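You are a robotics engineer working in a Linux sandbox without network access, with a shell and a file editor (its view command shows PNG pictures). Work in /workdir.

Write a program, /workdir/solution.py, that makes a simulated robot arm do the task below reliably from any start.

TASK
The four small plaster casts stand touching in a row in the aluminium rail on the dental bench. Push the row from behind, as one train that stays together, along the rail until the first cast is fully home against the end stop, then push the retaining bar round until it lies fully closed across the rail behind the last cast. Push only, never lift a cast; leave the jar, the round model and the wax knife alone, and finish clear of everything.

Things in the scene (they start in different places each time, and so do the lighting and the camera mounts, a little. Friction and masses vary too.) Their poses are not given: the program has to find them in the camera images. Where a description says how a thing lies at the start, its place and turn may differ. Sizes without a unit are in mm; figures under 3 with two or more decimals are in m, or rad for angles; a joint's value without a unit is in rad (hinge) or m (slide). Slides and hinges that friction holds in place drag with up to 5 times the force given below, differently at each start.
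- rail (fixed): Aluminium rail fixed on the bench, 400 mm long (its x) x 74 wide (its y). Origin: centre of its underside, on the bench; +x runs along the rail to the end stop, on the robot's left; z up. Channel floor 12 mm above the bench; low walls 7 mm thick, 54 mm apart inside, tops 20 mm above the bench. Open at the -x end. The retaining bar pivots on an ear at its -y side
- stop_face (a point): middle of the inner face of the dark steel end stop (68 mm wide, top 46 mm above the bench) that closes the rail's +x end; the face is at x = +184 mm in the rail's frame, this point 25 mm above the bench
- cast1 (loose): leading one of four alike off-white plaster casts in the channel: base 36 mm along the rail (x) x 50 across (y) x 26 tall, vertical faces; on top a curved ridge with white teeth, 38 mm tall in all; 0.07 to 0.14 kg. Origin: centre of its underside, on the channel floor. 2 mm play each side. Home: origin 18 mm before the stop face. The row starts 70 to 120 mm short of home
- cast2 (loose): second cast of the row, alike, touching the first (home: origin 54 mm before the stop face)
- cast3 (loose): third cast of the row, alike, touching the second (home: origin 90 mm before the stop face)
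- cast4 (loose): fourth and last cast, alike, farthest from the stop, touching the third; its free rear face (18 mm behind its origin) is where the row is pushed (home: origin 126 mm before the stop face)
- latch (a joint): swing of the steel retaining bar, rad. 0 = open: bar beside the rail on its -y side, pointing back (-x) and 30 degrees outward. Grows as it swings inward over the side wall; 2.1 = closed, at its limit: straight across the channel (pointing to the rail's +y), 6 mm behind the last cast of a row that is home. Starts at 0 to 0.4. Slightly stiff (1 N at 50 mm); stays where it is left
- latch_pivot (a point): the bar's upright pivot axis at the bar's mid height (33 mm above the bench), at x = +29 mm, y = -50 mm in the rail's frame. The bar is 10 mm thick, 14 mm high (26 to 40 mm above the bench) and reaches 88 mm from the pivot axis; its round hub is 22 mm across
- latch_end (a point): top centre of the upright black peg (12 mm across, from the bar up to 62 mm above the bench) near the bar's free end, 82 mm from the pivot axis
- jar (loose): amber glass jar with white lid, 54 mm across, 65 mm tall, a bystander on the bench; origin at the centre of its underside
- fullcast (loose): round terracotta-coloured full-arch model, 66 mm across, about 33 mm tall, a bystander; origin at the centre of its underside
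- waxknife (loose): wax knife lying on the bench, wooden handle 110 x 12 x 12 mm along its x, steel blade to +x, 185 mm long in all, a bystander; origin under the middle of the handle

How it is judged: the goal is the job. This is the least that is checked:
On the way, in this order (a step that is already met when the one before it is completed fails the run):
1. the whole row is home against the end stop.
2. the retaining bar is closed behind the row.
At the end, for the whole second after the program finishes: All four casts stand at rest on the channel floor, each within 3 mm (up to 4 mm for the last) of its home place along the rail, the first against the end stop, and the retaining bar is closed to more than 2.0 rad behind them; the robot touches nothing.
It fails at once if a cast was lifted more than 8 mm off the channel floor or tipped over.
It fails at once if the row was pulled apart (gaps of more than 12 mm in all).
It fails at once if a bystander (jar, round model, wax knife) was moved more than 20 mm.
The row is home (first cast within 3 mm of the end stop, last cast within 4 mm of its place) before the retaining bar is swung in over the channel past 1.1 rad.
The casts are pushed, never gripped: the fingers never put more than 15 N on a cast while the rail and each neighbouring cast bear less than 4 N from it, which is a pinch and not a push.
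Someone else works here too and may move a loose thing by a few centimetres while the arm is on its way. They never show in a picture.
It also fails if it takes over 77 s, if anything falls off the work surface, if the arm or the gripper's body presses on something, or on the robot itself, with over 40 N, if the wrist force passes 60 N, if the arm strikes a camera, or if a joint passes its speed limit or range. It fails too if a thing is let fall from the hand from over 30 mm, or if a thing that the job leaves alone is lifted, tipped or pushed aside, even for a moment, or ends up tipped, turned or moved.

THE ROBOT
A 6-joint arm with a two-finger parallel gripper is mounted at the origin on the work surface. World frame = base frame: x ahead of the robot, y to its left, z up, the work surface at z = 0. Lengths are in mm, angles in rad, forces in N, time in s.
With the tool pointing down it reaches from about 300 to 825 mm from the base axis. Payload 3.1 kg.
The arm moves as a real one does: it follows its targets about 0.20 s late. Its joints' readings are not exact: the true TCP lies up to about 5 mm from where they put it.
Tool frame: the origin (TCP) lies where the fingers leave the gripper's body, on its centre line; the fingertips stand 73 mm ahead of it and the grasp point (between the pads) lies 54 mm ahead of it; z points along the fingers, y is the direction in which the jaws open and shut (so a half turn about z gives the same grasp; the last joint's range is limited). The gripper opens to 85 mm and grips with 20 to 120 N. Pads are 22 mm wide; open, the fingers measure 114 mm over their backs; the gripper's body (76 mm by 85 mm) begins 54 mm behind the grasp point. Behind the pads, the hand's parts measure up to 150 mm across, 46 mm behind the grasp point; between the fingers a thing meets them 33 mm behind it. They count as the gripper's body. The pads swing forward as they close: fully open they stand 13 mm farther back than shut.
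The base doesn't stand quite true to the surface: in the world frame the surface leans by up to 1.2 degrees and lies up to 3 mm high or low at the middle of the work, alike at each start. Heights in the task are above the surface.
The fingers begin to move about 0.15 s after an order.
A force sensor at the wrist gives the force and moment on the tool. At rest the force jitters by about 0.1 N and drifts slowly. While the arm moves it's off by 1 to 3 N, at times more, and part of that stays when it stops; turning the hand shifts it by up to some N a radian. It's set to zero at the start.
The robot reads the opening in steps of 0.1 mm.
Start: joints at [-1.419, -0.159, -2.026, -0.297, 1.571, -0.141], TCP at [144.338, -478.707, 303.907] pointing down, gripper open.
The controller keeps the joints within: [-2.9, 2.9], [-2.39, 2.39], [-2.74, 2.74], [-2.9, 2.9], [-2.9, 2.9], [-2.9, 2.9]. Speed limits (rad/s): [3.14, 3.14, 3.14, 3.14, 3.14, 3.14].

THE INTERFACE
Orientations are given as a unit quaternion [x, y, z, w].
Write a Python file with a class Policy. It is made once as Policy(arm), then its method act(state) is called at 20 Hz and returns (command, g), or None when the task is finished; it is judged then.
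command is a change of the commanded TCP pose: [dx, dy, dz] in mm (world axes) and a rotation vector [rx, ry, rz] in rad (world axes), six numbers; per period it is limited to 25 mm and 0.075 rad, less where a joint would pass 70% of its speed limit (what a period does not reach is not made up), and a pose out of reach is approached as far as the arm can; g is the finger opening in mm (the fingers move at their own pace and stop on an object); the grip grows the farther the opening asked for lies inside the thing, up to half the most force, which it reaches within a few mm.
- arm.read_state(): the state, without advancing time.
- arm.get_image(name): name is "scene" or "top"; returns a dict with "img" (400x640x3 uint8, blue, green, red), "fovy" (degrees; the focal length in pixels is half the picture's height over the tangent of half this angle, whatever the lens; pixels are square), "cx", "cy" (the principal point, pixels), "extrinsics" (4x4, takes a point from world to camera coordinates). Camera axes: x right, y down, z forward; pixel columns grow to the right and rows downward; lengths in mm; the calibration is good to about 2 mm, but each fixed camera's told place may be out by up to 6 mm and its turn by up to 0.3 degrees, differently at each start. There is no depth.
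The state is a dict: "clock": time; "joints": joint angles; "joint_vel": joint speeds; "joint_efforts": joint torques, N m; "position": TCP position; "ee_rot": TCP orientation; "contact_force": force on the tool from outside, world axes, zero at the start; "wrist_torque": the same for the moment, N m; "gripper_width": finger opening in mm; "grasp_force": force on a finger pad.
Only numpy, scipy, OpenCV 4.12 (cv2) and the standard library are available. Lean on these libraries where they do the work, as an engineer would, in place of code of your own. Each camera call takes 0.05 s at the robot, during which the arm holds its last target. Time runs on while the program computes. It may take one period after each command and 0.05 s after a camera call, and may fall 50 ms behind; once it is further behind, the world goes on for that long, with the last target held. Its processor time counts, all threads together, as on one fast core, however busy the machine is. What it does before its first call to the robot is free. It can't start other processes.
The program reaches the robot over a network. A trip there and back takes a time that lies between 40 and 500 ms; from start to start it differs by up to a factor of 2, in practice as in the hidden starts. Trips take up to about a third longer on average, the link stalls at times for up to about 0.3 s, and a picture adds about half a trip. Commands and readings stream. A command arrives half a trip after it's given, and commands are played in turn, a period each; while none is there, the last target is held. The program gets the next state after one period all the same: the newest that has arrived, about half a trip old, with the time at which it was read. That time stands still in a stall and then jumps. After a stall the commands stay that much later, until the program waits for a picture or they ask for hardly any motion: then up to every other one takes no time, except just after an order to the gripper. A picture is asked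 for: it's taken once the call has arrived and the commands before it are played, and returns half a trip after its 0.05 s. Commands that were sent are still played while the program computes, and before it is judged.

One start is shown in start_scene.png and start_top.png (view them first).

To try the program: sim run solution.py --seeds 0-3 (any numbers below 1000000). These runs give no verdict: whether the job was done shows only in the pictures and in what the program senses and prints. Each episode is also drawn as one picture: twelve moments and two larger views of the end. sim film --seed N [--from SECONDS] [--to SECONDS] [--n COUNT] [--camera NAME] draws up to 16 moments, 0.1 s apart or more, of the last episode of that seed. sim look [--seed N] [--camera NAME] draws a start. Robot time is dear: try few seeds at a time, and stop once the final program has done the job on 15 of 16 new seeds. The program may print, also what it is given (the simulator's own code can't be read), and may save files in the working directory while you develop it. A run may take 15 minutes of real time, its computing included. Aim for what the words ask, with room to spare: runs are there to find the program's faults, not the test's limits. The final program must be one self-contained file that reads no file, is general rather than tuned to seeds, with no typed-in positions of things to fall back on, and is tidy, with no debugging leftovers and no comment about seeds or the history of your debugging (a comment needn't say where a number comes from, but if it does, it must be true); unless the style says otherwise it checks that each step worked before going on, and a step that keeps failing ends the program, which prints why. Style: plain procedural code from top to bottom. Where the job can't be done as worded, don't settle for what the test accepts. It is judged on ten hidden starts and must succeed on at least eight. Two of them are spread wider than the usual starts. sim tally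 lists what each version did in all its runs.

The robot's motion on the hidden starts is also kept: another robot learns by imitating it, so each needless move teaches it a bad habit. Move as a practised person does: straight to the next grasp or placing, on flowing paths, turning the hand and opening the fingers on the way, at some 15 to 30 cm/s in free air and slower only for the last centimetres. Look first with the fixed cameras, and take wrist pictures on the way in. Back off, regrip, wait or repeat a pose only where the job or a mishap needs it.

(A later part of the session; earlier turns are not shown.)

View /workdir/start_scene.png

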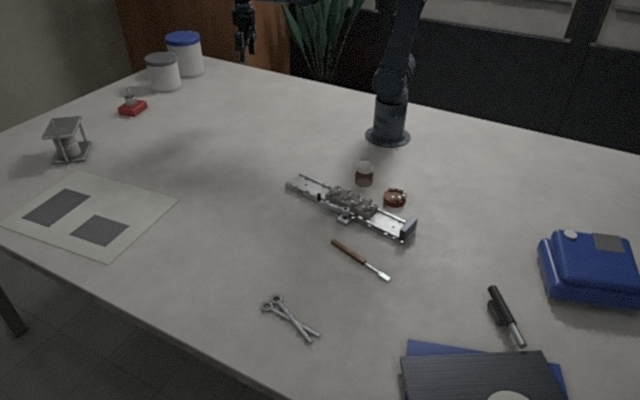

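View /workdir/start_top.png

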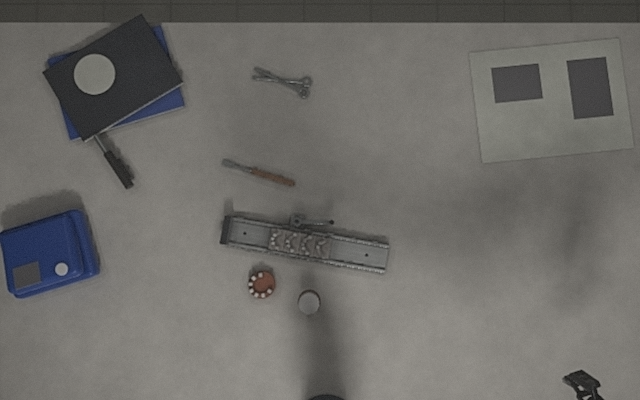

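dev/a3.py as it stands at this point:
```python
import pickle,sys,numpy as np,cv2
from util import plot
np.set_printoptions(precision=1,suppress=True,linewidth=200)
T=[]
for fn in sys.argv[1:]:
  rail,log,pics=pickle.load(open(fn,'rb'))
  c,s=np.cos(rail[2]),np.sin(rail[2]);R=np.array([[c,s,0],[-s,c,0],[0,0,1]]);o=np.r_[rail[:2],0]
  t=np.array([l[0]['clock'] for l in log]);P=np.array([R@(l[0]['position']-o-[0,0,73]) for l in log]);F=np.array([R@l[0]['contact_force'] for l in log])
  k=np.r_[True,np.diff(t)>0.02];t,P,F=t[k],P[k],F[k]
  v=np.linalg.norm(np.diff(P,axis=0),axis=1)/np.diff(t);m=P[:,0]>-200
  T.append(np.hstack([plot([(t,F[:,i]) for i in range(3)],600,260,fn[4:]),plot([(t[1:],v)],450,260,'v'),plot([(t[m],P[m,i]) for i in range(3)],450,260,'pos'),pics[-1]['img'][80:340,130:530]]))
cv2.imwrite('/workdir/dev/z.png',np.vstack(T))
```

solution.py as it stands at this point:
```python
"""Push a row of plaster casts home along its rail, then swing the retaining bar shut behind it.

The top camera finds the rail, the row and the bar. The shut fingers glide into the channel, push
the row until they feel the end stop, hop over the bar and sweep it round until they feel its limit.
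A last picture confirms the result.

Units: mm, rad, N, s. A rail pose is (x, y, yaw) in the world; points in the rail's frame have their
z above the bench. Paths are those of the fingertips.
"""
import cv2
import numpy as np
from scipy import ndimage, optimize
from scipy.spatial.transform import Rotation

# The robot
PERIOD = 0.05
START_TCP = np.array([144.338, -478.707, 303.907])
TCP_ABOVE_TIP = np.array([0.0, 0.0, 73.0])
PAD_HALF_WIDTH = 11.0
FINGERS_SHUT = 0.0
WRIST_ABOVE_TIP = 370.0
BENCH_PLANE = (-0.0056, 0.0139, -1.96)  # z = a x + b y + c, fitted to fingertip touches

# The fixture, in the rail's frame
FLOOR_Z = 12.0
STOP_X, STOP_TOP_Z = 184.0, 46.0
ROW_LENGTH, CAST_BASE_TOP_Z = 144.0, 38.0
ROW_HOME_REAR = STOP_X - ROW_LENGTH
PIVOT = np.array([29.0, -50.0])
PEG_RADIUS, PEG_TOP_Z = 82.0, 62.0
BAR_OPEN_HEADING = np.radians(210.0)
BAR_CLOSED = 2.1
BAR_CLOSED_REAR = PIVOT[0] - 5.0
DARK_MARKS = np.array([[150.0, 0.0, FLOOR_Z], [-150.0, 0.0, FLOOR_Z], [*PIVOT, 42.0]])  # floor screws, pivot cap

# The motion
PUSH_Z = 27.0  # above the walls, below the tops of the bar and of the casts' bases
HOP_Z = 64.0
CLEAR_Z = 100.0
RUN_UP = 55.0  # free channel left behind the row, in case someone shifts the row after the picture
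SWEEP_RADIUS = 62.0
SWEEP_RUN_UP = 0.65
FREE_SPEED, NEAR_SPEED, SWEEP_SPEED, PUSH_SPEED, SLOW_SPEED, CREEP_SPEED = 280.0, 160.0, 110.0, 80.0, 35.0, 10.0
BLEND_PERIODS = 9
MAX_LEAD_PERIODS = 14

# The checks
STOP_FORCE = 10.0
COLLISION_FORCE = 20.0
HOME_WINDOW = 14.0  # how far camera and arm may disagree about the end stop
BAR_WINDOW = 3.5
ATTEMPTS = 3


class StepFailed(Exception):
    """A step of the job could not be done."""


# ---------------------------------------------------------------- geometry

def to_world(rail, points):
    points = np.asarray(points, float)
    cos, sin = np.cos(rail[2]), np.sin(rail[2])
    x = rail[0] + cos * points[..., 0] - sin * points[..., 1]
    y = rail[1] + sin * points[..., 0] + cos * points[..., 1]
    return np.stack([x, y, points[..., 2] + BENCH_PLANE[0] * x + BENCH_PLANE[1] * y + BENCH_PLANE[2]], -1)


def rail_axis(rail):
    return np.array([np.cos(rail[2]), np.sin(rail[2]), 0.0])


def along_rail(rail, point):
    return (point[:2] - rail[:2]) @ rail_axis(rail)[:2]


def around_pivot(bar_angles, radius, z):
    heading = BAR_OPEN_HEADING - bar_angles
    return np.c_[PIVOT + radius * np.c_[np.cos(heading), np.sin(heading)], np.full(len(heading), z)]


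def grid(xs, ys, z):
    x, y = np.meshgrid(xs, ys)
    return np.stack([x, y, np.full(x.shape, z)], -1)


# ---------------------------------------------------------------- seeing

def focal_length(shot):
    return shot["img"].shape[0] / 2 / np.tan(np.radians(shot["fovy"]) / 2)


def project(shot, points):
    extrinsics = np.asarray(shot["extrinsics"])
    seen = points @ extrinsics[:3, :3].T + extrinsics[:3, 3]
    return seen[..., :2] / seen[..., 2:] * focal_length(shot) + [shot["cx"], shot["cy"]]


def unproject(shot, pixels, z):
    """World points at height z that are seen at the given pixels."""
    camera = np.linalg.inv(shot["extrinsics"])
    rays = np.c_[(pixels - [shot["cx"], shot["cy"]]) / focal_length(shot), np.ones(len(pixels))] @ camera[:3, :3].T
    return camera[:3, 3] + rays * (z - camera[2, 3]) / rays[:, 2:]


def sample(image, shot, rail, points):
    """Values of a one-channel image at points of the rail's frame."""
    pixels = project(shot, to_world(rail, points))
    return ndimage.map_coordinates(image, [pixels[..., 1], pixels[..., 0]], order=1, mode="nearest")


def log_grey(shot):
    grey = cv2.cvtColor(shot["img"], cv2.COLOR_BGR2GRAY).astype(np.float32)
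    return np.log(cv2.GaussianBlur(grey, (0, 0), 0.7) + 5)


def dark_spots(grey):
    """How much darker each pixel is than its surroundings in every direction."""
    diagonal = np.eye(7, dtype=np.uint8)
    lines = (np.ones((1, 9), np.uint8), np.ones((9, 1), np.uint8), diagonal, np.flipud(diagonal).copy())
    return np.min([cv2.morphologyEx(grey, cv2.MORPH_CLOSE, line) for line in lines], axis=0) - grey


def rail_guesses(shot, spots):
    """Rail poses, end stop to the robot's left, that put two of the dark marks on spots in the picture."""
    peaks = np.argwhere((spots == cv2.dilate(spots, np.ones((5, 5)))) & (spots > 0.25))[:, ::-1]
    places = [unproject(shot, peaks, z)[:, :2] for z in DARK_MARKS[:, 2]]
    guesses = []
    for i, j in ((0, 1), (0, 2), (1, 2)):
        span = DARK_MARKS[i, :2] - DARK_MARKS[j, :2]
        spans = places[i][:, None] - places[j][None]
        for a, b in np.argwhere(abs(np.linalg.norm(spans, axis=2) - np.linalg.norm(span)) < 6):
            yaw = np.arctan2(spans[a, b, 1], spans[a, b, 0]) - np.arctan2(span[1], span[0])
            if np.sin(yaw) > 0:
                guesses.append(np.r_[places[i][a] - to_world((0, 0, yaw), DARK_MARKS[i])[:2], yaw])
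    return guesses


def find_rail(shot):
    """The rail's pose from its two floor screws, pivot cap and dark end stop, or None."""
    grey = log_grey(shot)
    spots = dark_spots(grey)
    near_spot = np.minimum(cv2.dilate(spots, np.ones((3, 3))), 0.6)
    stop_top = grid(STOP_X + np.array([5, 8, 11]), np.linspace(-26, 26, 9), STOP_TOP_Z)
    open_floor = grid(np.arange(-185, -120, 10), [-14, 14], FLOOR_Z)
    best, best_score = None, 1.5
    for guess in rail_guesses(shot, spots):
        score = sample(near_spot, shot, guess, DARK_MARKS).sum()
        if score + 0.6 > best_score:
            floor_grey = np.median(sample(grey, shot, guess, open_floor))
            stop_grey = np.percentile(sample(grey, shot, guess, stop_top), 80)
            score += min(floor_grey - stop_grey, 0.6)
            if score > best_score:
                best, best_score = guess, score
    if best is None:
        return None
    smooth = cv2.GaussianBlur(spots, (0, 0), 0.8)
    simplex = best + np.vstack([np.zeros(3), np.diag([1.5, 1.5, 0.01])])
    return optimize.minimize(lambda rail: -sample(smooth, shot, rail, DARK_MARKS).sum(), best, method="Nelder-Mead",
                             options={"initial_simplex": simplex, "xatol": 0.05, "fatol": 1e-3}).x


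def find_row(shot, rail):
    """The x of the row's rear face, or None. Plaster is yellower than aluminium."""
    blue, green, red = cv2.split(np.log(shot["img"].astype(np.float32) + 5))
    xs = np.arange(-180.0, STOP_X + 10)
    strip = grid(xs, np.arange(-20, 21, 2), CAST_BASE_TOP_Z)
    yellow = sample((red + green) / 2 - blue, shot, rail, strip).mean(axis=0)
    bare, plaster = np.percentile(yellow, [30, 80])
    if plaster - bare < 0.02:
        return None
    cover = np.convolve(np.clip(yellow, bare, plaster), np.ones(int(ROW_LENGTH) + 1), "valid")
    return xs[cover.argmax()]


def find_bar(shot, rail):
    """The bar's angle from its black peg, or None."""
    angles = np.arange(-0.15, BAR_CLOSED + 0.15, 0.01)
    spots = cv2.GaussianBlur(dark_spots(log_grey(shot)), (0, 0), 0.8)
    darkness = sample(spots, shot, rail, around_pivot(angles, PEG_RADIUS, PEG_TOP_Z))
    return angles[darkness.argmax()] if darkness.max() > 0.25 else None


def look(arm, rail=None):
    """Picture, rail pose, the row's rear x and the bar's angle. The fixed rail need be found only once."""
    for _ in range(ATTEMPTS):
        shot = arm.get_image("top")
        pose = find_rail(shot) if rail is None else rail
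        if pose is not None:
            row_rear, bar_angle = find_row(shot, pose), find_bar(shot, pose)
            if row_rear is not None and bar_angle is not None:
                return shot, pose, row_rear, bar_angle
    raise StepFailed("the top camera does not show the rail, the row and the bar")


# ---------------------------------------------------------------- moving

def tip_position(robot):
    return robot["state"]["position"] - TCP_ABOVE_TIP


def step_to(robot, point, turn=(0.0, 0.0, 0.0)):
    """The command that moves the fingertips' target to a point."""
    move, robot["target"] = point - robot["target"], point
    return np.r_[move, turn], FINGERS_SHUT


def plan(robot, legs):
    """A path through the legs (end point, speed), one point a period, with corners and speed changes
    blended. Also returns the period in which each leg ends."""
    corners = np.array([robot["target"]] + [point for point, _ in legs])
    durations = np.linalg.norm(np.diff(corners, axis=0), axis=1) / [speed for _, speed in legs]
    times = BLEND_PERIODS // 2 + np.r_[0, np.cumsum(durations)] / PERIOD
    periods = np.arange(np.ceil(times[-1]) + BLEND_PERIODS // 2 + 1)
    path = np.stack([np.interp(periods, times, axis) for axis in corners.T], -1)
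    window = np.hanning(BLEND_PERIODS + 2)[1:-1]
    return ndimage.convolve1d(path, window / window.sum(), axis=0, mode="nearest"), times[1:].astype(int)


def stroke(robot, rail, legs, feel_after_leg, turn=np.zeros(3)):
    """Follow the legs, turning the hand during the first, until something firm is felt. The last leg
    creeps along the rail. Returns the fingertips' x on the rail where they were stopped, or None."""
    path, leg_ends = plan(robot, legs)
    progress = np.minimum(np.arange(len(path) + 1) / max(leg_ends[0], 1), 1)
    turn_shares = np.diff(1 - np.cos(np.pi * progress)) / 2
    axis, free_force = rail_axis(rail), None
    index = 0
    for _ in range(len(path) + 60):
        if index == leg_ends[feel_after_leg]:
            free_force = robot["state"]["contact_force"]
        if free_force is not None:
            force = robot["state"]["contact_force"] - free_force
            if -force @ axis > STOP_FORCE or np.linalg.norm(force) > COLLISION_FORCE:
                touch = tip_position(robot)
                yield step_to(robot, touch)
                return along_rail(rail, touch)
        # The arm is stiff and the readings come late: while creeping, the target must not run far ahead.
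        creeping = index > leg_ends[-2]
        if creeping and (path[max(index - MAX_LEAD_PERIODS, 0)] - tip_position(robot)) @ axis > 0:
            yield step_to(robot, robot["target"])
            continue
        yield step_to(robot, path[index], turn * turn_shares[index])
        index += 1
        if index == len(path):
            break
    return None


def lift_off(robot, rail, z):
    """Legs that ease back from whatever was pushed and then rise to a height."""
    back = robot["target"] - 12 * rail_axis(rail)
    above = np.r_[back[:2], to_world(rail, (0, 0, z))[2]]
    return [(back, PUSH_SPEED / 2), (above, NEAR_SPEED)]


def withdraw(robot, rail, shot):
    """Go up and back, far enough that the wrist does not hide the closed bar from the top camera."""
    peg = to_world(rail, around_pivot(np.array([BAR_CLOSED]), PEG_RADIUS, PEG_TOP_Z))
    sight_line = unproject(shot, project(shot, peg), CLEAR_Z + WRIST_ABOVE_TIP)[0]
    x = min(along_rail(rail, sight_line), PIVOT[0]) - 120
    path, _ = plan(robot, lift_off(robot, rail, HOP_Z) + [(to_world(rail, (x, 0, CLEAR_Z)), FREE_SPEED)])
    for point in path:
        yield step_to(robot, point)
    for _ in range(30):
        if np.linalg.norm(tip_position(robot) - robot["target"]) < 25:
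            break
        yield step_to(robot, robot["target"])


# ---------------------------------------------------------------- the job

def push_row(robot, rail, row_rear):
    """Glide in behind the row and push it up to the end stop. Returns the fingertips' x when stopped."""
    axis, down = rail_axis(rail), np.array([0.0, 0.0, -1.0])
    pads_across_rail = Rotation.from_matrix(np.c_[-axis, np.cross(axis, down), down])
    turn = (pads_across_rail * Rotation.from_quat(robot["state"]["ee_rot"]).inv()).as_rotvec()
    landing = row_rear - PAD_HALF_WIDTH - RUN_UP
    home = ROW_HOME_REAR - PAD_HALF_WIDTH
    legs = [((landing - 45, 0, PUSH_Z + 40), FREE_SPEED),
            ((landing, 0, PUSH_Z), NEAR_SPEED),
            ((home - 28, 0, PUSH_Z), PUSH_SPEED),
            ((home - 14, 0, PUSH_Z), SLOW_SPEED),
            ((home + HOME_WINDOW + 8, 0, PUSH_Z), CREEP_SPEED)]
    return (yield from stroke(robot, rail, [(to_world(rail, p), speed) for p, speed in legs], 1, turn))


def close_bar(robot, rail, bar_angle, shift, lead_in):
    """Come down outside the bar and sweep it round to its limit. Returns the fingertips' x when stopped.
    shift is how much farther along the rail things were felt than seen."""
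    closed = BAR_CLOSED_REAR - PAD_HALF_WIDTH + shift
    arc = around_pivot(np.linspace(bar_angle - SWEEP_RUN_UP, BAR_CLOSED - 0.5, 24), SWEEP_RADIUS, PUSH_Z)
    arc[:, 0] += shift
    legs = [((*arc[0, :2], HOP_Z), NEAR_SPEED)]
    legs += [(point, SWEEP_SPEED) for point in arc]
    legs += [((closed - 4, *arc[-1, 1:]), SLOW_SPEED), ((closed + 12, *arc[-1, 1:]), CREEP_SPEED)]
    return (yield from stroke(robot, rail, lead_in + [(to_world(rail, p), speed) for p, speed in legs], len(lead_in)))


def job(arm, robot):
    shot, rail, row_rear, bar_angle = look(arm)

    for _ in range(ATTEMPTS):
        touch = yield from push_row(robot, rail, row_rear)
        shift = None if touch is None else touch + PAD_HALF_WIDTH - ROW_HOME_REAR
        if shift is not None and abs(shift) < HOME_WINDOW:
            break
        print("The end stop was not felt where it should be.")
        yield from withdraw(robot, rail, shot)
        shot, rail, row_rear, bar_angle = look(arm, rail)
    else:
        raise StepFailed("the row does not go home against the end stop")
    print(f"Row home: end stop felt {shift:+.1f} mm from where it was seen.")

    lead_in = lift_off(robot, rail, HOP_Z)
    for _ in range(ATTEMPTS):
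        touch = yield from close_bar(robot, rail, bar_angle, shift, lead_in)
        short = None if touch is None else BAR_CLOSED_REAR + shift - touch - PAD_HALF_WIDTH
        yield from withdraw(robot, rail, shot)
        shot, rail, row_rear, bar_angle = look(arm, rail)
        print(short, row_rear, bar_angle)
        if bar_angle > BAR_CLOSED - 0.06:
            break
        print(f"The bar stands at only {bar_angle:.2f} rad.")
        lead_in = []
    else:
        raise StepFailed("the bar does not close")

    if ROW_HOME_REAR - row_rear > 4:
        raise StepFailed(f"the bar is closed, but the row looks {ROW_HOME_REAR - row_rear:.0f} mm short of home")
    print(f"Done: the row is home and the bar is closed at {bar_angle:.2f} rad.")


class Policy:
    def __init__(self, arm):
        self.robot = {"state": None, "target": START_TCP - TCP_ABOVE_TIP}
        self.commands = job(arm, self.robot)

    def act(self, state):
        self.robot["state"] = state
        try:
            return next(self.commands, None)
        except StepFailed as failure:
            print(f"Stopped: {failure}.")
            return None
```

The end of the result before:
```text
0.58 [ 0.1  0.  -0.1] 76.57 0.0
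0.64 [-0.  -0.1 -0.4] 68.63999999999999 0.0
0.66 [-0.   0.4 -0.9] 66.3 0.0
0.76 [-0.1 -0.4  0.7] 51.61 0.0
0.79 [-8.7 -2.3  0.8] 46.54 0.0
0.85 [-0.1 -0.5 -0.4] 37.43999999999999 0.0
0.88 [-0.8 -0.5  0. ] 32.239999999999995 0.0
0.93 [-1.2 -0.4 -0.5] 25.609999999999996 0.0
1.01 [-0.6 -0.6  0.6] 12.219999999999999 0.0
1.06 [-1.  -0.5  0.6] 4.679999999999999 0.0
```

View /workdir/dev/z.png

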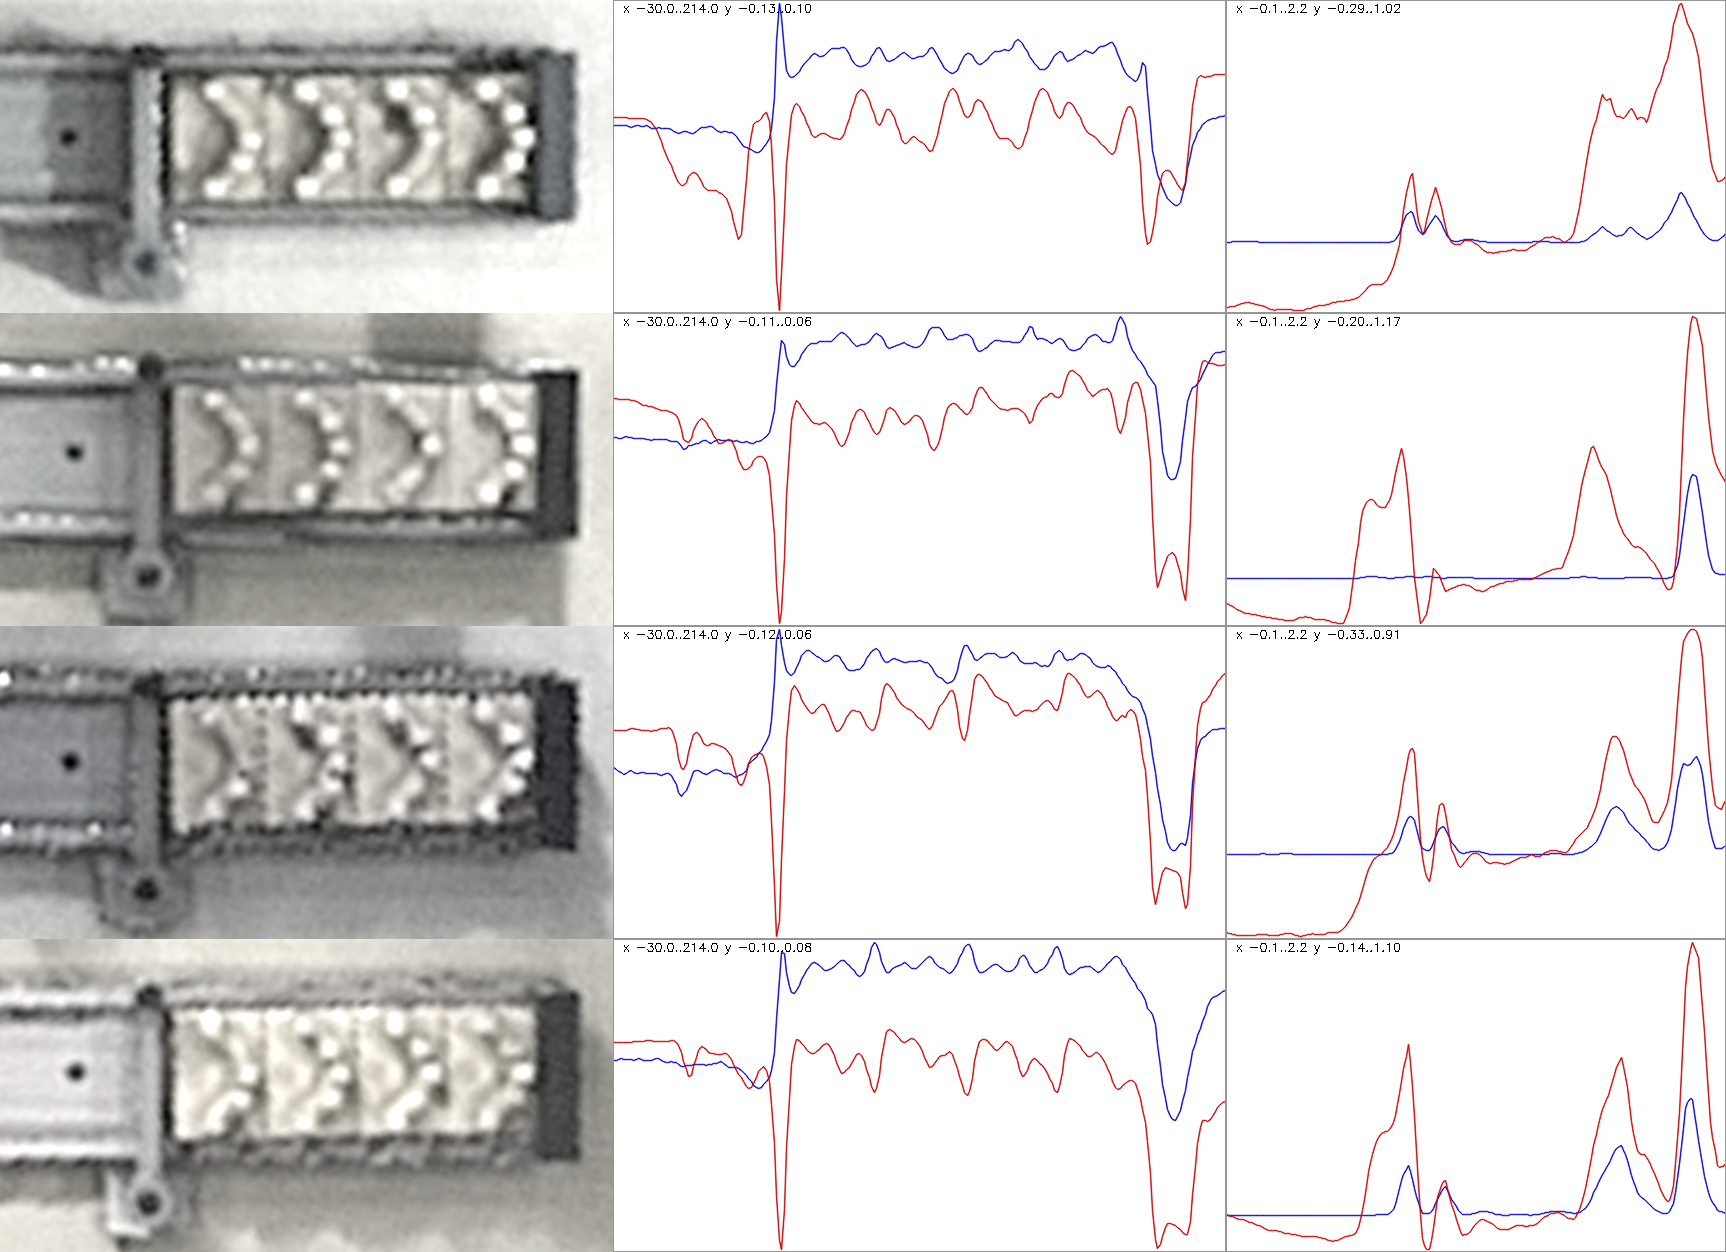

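```bash
cd /workdir; python3 - <<'E'
s=open('solution.py').read()
def rep(a,b):
    global s
    assert s.count(a)==1,a
    s=s.replace(a,b)
rep('''    spots = cv2.GaussianBlur(dark_spots(log_grey(shot)), (0, 0), 0.8)
    darkness = sample(spots, shot, rail, around_pivot(angles, PEG_RADIUS, PEG_TOP_Z))
    return angles[darkness.argmax()] if darkness.max() > 0.25 else None
''','''    circle = around_pivot(angles, PEG_RADIUS, PEG_TOP_Z)
    grey = log_grey(shot)
    spot = sample(cv2.GaussianBlur(dark_spots(grey), (0, 0), 0.8), shot, rail, circle)
    brightness = sample(grey, shot, rail, circle)
    score = spot + (np.median(brightness) - brightness) / 2
    return angles[score.argmax()] if score.max() > 0.4 else None
''')
rep('''def step_to(''','''def felt_force(robot):
    """The wrist force, freed of single wild readings."""
    return np.median(robot["forces"], axis=0)


def step_to(''')
rep('free_force = robot["state"]["contact_force"]','free_force = felt_force(robot)')
rep('force = robot["state"]["contact_force"] - free_force','force = felt_force(robot) - free_force')
rep('''        self.robot = {"state": None, "target": START_TCP - TCP_ABOVE_TIP}''','''        self.robot = {"state": None, "forces": deque(maxlen=3), "target": START_TCP - TCP_ABOVE_TIP}''')
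rep('''        self.robot["state"] = state
''','''        if self.robot["state"] is None or state["clock"] > self.robot["state"]["clock"]:
            self.robot["forces"].append(state["contact_force"])
        self.robot["state"] = state
''')
rep('import cv2\n','from collections import deque\n\nimport cv2\n')
rep('''HOME_WINDOW = 14.0  # how far camera and arm may disagree about the end stop
BAR_WINDOW = 3.5
''','''HOME_WINDOW = 18.0  # how far camera and arm may disagree about the end stop
BAR_WINDOW = 2.5  # how far the bar's limit may be felt from where it should lie behind the row
BAR_SEEN_CLOSED = 1.95  # the camera's check is coarser than that
''')
rep('''            ((home - 28, 0, PUSH_Z), PUSH_SPEED),
            ((home - 14, 0, PUSH_Z), SLOW_SPEED),
            ((home + HOME_WINDOW + 8, 0, PUSH_Z), CREEP_SPEED)]''','''            ((home - 28, 0, PUSH_Z), PUSH_SPEED),
            ((home - 15, 0, PUSH_Z), SLOW_SPEED),
            ((home + HOME_WINDOW + 10, 0, PUSH_Z), CREEP_SPEED)]''')
rep('for p, speed in legs], 1, turn)','for p, speed in legs], 0, turn)')
rep('''((closed + 12, *arc''','''((closed + 14, *arc''')
a=s.index("        short = None if");b=s.index("class Policy")
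s=s[:a]+'''        short = np.inf if touch is None else BAR_CLOSED_REAR + shift - touch - PAD_HALF_WIDTH
        yield from withdraw(robot, rail, shot)
        shot, rail, row_rear, bar_angle = look(arm, rail)
        if abs(short) < BAR_WINDOW and bar_angle > BAR_SEEN_CLOSED:
            break
        print(f"The bar is not confirmed closed: felt {short:.1f} mm short of its limit, seen at {bar_angle:.2f} rad.")
        lead_in = []
    else:
        raise StepFailed("the bar does not come to its limit just behind the row")
    print(f"Bar closed: limit felt {-short:+.1f} mm from its place behind the row, seen at {bar_angle:.2f} rad.")


'''+s[b:]
open('solution.py','w').write(s)
E
rm dev/r_*.pkl; cat solution.py dev/log_tail.py > dev/logged.py; sim run dev/logged.py --seeds 20-27 | grep -v -E "drawn|printed"; python3 dev/a3.py dev/r_*.pkl
```

View /workdir/dev/z.png

```text
seed 20: ran (14.78 s)
  peaks (forces smoothed over 0.04 s; joint_speed as a share of its limit): {'wrist_N': 19.87, 'joint_speed': 0.25}
    Row home: end stop felt +5.9 mm from where it was seen.
    Bar closed: limit felt +0.4 mm from its place behind the row, seen at 2.10 rad.
    /workdir/dev/r_450_-2.pkl 91.3 -61.0 0.18
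seed 21: ran (14.05 s)
  peaks (forces smoothed over 0.04 s; joint_speed as a share of its limit): {'wrist_N': 17.58, 'joint_speed': 0.34}
    Row home: end stop felt -6.4 mm from where it was seen.
    Bar closed: limit felt +0.3 mm from its place behind the row, seen at 2.09 rad.
    /workdir/dev/r_503_-94.pkl 70.7 -48.0 0.17
seed 22: ran (15.07 s)
  peaks (forces smoothed over 0.04 s; joint_speed as a share of its limit): {'wrist_N': 17.34, 'joint_speed': 0.21}
    Row home: end stop felt +3.6 mm from where it was seen.
    Bar closed: limit felt +0.1 mm from its place behind the row, seen at 2.11 rad.
    /workdir/dev/r_530_-12.pkl 97.1 -57.0 0.16
seed 23: ran (15.38 s)
  peaks (forces smoothed over 0.04 s; joint_speed as a share of its limit): {'wrist_N': 31.78, 'joint_speed': 0.33}
    Row home: end stop felt +3.0 mm from where it was seen.
    Bar closed: limit felt +0.3 mm from its place behind the row, seen at 2.10 rad.
    /workdir/dev/r_533_62.pkl 71.9 -49.0 0.0
seed 24: ran (13.7 s)
  peaks (forces smoothed over 0.04 s; joint_speed as a share of its limit): {'wrist_N': 18.45, 'joint_speed': 0.23}
    Row home: end stop felt -6.7 mm from where it was seen.
    Bar closed: limit felt +0.1 mm from its place behind the row, seen at 2.10 rad.
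    /workdir/dev/r_589_-81.pkl 90.3 -52.0 0.25
seed 25: ran (15.12 s)
  peaks (forces smoothed over 0.04 s; joint_speed as a share of its limit): {'wrist_N': 15.32, 'joint_speed': 0.27}
    Row home: end stop felt +1.7 mm from where it was seen.
    Bar closed: limit felt -0.1 mm from its place behind the row, seen at 2.09 rad.
    /workdir/dev/r_560_-60.pkl 84.0 -81.0 0.13
seed 26: ran (14.23 s)
  peaks (forces smoothed over 0.04 s; joint_speed as a share of its limit): {'wrist_N': 21.3, 'joint_speed': 0.2}
    Row home: end stop felt -0.7 mm from where it was seen.
    Bar closed: limit felt +0.1 mm from its place behind the row, seen at 2.09 rad.
    /workdir/dev/r_515_-93.pkl 99.6 -40.0 0.11
seed 27: ran (14.85 s)
  peaks (forces smoothed over 0.04 s; joint_speed as a share of its limit): {'wrist_N': 15.29, 'joint_speed': 0.27}
    Row home: end stop felt +4.2 mm from where it was seen.
    Bar closed: limit felt +0.2 mm from its place behind the row, seen at 2.10 rad.
    /workdir/dev/r_565_-152.pkl 82.3 -33.0 0.26
8 run
```

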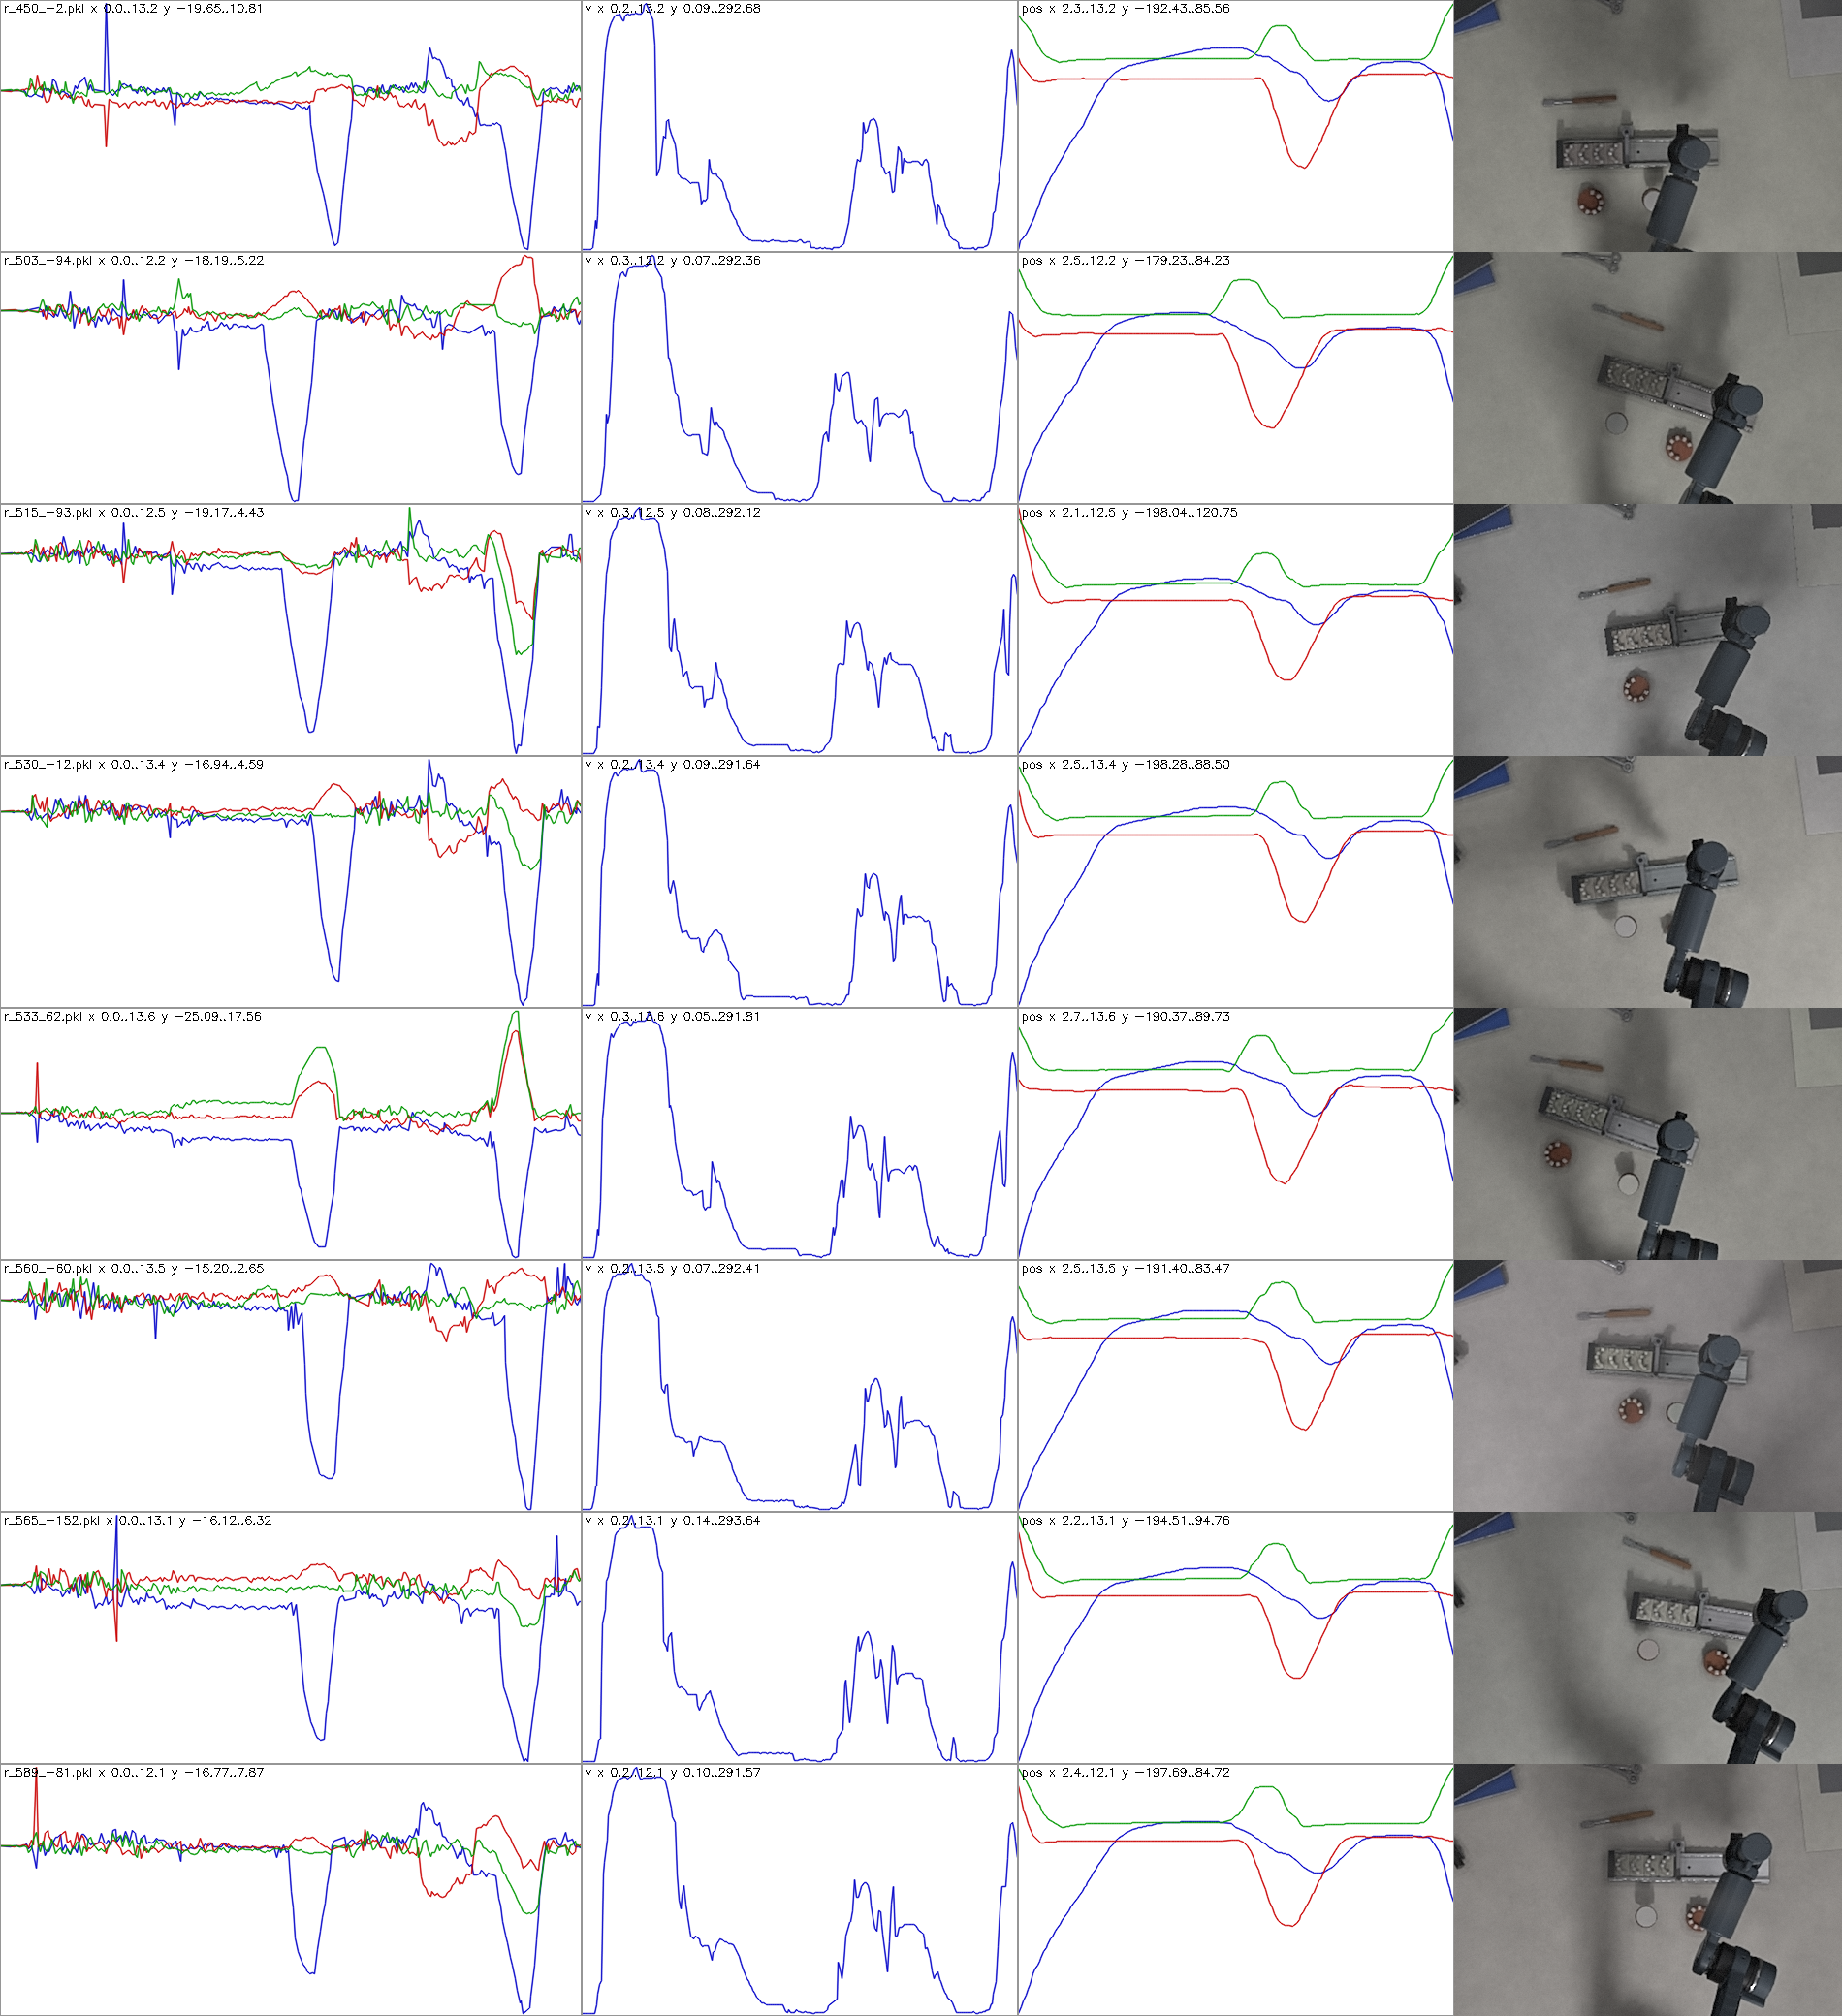

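```bash
cd /workdir; cat > dev/a5.py <<'E'
import pickle,sys;sys.path.insert(0,'/workdir')
from solution import *
np.set_printoptions(precision=1,suppress=True,linewidth=200)
T=[]
for fn in sys.argv[1:]:
  rail,log,pics=pickle.load(open(fn,'rb'))
  c,s=np.cos(rail[2]),np.sin(rail[2]);R=np.array([[c,s,0],[-s,c,0],[0,0,1]]);o=np.r_[rail[:2],0]
  W=np.array([l[0]['position']-[0,0,73] for l in log]);P=(W-o)@R.T;P[:,2]-=W[:,:2]@BENCH_PLANE[:2]+BENCH_PLANE[2]
  F=np.array([R@l[0]['contact_force'] for l in log]);t=np.array([l[0]['clock'] for l in log])
  d=F-ndimage.median_filter(F,(7,1));rear=find_row(pics[0],rail)
  print(fn,'face at',rear-11,'q6',max(l[0]['joints'][5] for l in log).round(2),'minz',P[:,2].min().round(1))
  for i in np.nonzero((np.linalg.norm(d,axis=1)>2)&(t<5))[0]: print('   ',t[i].round(2),P[i],d[i])
  a=pics[0]['img'];b=pics[-1]['img'];g=lambda x:cv2.cvtColor(x,cv2.COLOR_BGR2GRAY)
  T.append(cv2.convertScaleAbs(np.dstack([g(a),g(b),g(b)])[60:360,150:520],alpha=1.5))
cv2.imwrite('/workdir/dev/z.png',np.vstack([np.hstack(T[r:r+4]) for r in range(0,len(T),4)]))
E
python3 dev/a5.py dev/r_*.pkl; sim film --seed 27 --from 3 --to 13 --n 16
```

View /workdir/dev/z.png

```text
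dev/r_450_-2.pkl face at -72.0 q6 1.48 minz 25.0
    2.39 [-183.    17.6   75.8] [10.5 -5.3 -0.4]
    3.95 [-52.4   0.8  27. ] [-4.  0. -0.]
dev/r_503_-94.pkl face at -59.0 q6 1.64 minz 24.5
    1.47 [-390.7  151.3  193.6] [ 2.1 -0.4 -1. ]
    1.55 [-373.3  139.3  185.5] [-1.9  0.8  0.6]
    2.58 [-153.7    5.7   64. ] [ 3.6 -1.6  0.4]
    3.75 [-52.8   0.4  26.8] [-3.7 -0.4  1.9]
dev/r_515_-93.pkl face at -51.0 q6 1.17 minz 24.4
    2.66 [-138.8    6.4   62. ] [ 3.3 -2.3  0.7]
    3.69 [-49.8   0.6  26.9] [-3.4  1.  -0.5]
dev/r_530_-12.pkl face at -68.0 q6 1.37 minz 24.1
    0.75 [-413.5  438.2  241.7] [-0.3  0.9  1.8]
    3.92 [-60.1   0.5  26.9] [-1.9  0.8  0.2]
dev/r_533_62.pkl face at -60.0 q6 1.94 minz 24.1
    0.86 [-629.8  201.5  240.5] [-4.3  8.5  0. ]
dev/r_560_-60.pkl face at -92.0 q6 1.51 minz 23.8
    3.62 [-88.4   0.3  26.3] [-2.7  0.1 -0.3]
dev/r_565_-152.pkl face at -44.0 q6 1.39 minz 23.5
    2.62 [-131.5    4.8   60.6] [ 7.9 -4.6  0.2]
dev/r_589_-81.pkl face at -63.0 q6 1.36 minz 23.4
    0.74 [-392.8  443.1  240.8] [-2.2  7.7  1.2]
picture: /workdir/pics/part_0_27.png
```

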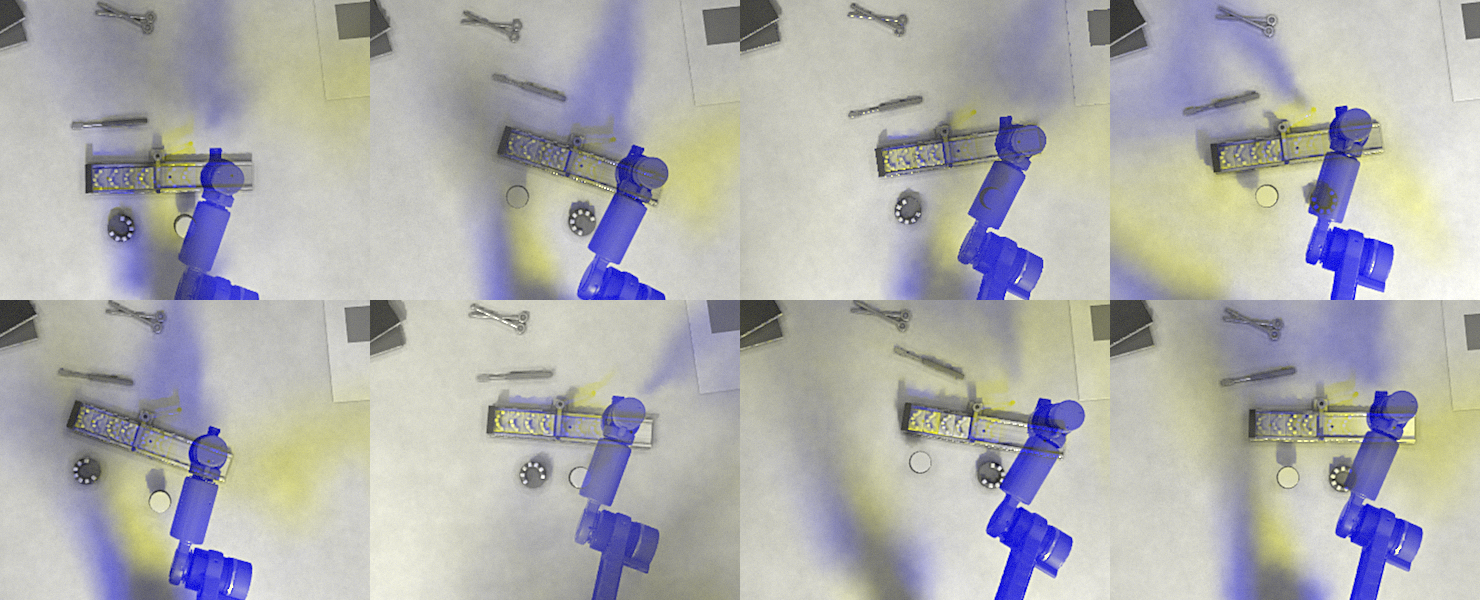

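View /workdir/pics/part_0_27.png

```bash
cd /workdir; cat > dev/a6.py <<'E'
import pickle,sys;sys.path.insert(0,'/workdir')
from solution import *
np.set_printoptions(precision=1,suppress=True,linewidth=200)
for n,fn in enumerate(sys.argv[1:]):
  rail,log,pics=pickle.load(open(fn,'rb'))
  c,s=np.cos(rail[2]),np.sin(rail[2]);R=np.array([[c,s,0],[-s,c,0],[0,0,1]]);o=np.r_[rail[:2],0]
  W=np.array([l[0]['position']-[0,0,73] for l in log]);P=(W-o)@R.T;P[:,2]-=W[:,:2]@BENCH_PLANE[:2]+BENCH_PLANE[2]
  F=np.array([R@l[0]['contact_force'] for l in log]);t=np.array([l[0]['clock'] for l in log])
  m=(P[:,1]<-10)&(P[:,1]>-52)
  print(fn,'lowest',P[P[:,2].argmin()],'lowest over wall',P[m,2].min().round(1))
  if n==7:
    for i in range(len(t)):
      if t[i]>6.3 and i%2==0: print(t[i].round(2),P[i],F[i])
E
python3 dev/a6.py dev/r_*.pkl
```

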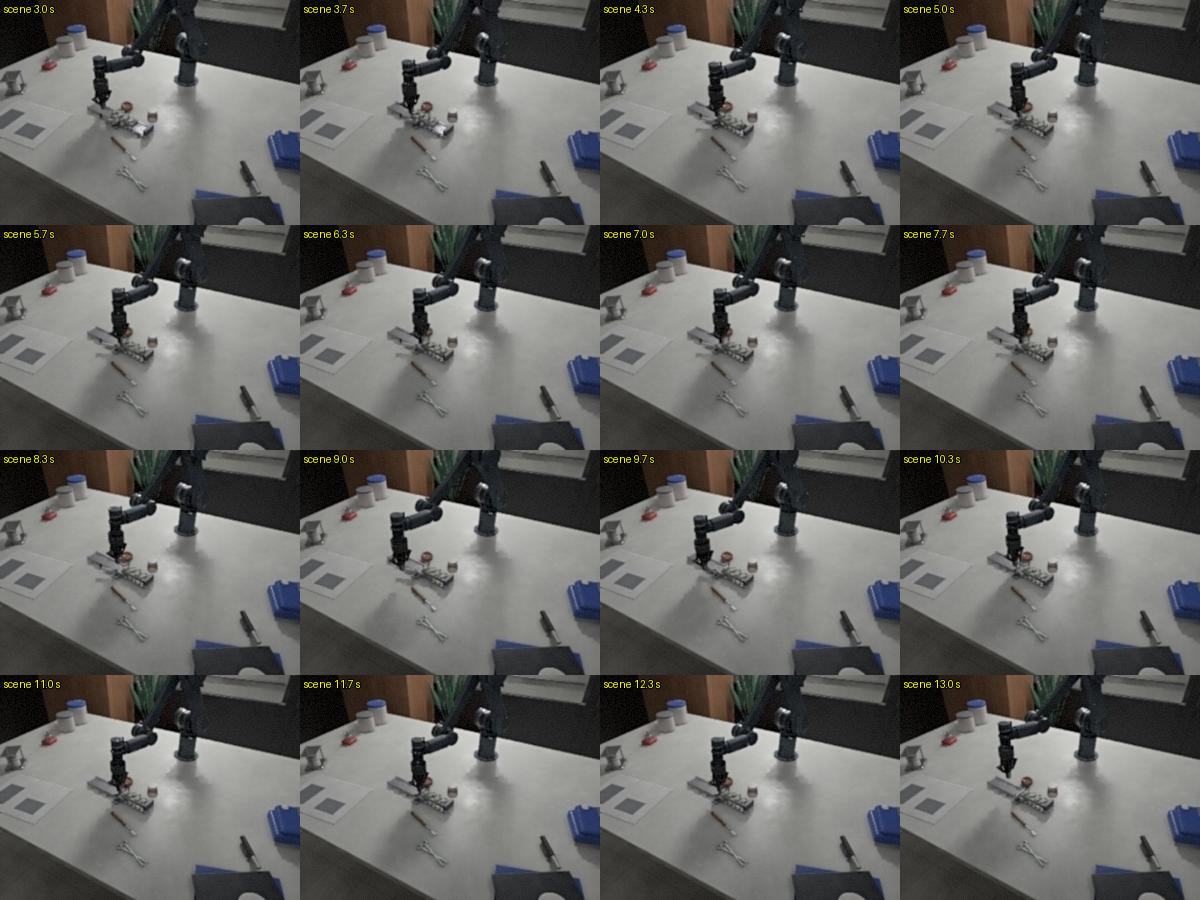

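```text
dev/r_450_-2.pkl lowest [-94.1   0.2  25. ] lowest over wall 26.6
dev/r_503_-94.pkl lowest [-25.7 -86.3  24.5] lowest over wall 25.3
dev/r_515_-93.pkl lowest [-80.6   0.3  24.4] lowest over wall 26.1
dev/r_530_-12.pkl lowest [-91.3   0.6  24.1] lowest over wall 26.1
dev/r_533_62.pkl lowest [ -9.7 -93.2  24.1] lowest over wall 25.0
dev/r_560_-60.pkl lowest [-111.3    0.7   23.8] lowest over wall 25.3
dev/r_565_-152.pkl lowest [-66.6   0.7  23.5] lowest over wall 24.4
dev/r_589_-81.pkl lowest [-87.6   0.7  23.4] lowest over wall 25.3
6.38 [22.4  0.4 27.5] [-12.5   0.8  -0.7]
6.48 [22.5  0.4 27.5] [-12.7   0.8  -0.7]
6.58 [22.4  0.4 27.5] [-10.4   0.5  -0.6]
6.69 [22.3  0.4 27.5] [-7.1  0.1 -0.7]
6.79 [22.1  0.4 27.5] [-4.  -0.1 -0.7]
6.89 [21.8  0.4 27.4] [ 0.  -0.5 -0.5]
6.92 [21.5  0.5 27.4] [ 0.5 -0.2 -0. ]
6.92 [21.5  0.5 27.4] [ 0.5 -0.2 -0. ]
7.19 [18.1  1.1 32.9] [-0.1 -0.6  0. ]
7.29 [14.9  0.9 36.5] [ 0.6 -0.1 -0.9]
7.4 [12.3 -0.6 44.3] [ 0.1  0.3 -0.5]
7.49 [10.2 -5.1 52.9] [0.3 0.7 0.1]
7.58 [  7.9 -11.8  59.5] [-0.   1.6  0. ]
7.69 [  4.  -26.6  67.5] [0.8 0.2 0.3]
7.78 [  1.  -38.   68.6] [ 1.   0.5 -0.2]
7.89 [ -3.5 -55.3  69.4] [-0.2 -0.2  0.5]
7.99 [ -7.3 -70.1  69.4] [ 1.  -0.2  0.9]
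8.09 [-10.6 -83.1  68.1] [ 0.4 -1.3  0.4]
8.18 [-12.7 -91.   64.7] [0.8 0.  0.3]
8.28 [-14.  -95.8  54.6] [ 0.7  0.2 -0. ]
8.37 [-14.8 -96.8  45.1] [ 0.7 -0.3 -0.7]
8.49 [-18.2 -97.5  37.3] [ 1.  -0.7 -0.2]
8.58 [-22.4 -94.3  34.1] [ 0.9 -0.7  0.8]
8.68 [-26.9 -85.9  25.9] [ 1.1 -0.2 -1.1]
8.78 [-30.6 -76.8  24.6] [ 4.4 -3.8  0.4]
8.89 [-34.4 -66.4  24.7] [ 3.9 -4.9 -0.3]
8.97 [-36.  -58.8  24.9] [ 3.6 -4.6 -0.7]
9.09 [-36.8 -45.7  25.3] [ 2.1 -4.8  0.1]
9.19 [-35.3 -35.2  25.5] [ 1.  -5.1  0.1]
9.29 [-32.2 -25.2  25.7] [ 0.5 -4.6 -0.4]
9.38 [-29.5 -16.4  25.8] [-0.  -3.9  0.3]
9.49 [-24.1  -7.6  25.9] [-1.3 -3.2  0.7]
9.57 [-20.3  -2.5  26.1] [-0.8 -3.6  0. ]
9.68 [-13.7   2.3  26.4] [-1.7 -2.8 -0.3]
9.79 [-9.1  4.4 26.5] [-1.8 -2.7 -1.1]
9.89 [-4.4  5.3 26.4] [-2.9  1.7  0.5]
9.98 [-0.8  5.4 26.3] [-2.4  1.9  0.3]
10.09 [ 2.3  5.2 26.3] [-3.1  2.1 -0.3]
10.18 [ 4.   5.1 26.4] [-2.8  2.6 -0.6]
10.29 [ 5.7  5.  26.4] [-3.   3.  -0.7]
10.39 [ 6.1  5.  26.5] [-6.   2.5 -1.8]
10.49 [ 6.3  5.1 26.5] [-8.9  1.5 -2.9]
10.59 [ 6.4  5.1 26.5] [-11.1   0.8  -3.9]
10.69 [ 6.5  5.1 26.6] [-13.3  -0.3  -4.9]
10.79 [ 6.6  5.2 26.6] [-15.7  -1.1  -5.9]
10.87 [ 6.7  5.2 26.6] [-16.8  -2.2  -6.6]
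10.99 [ 6.7  5.2 26.6] [-16.2  -1.5  -6.7]
11.09 [ 6.5  5.2 26.6] [-11.9  -1.9  -6.6]
11.18 [ 6.3  5.2 26.6] [-6.9 -2.4 -5.8]
11.29 [ 5.8  5.2 26.8] [-0.8  0.5 -1.2]
11.38 [ 5.1  5.1 27.3] [ 0.7  0.2 -0.8]
11.49 [ 4.3  6.  31.1] [ 0.7  0.6 -0.7]
11.58 [ 1.8  5.2 39.7] [ 0.2 -0.1 -0.2]
11.66 [-4.   4.4 49.4] [-0.1 -0.2 -0.2]
11.79 [-18.7   3.1  65.4] [ 0.5 -0.3 -0.9]
11.89 [-37.2   1.6  76.8] [ 0.7 -0.9  0.1]
11.98 [-53.8   0.5  85.1] [-0.   0.1  0.1]
12.07 [-70.   -0.1  92.1] [-0.1  0.1 -0.2]
```

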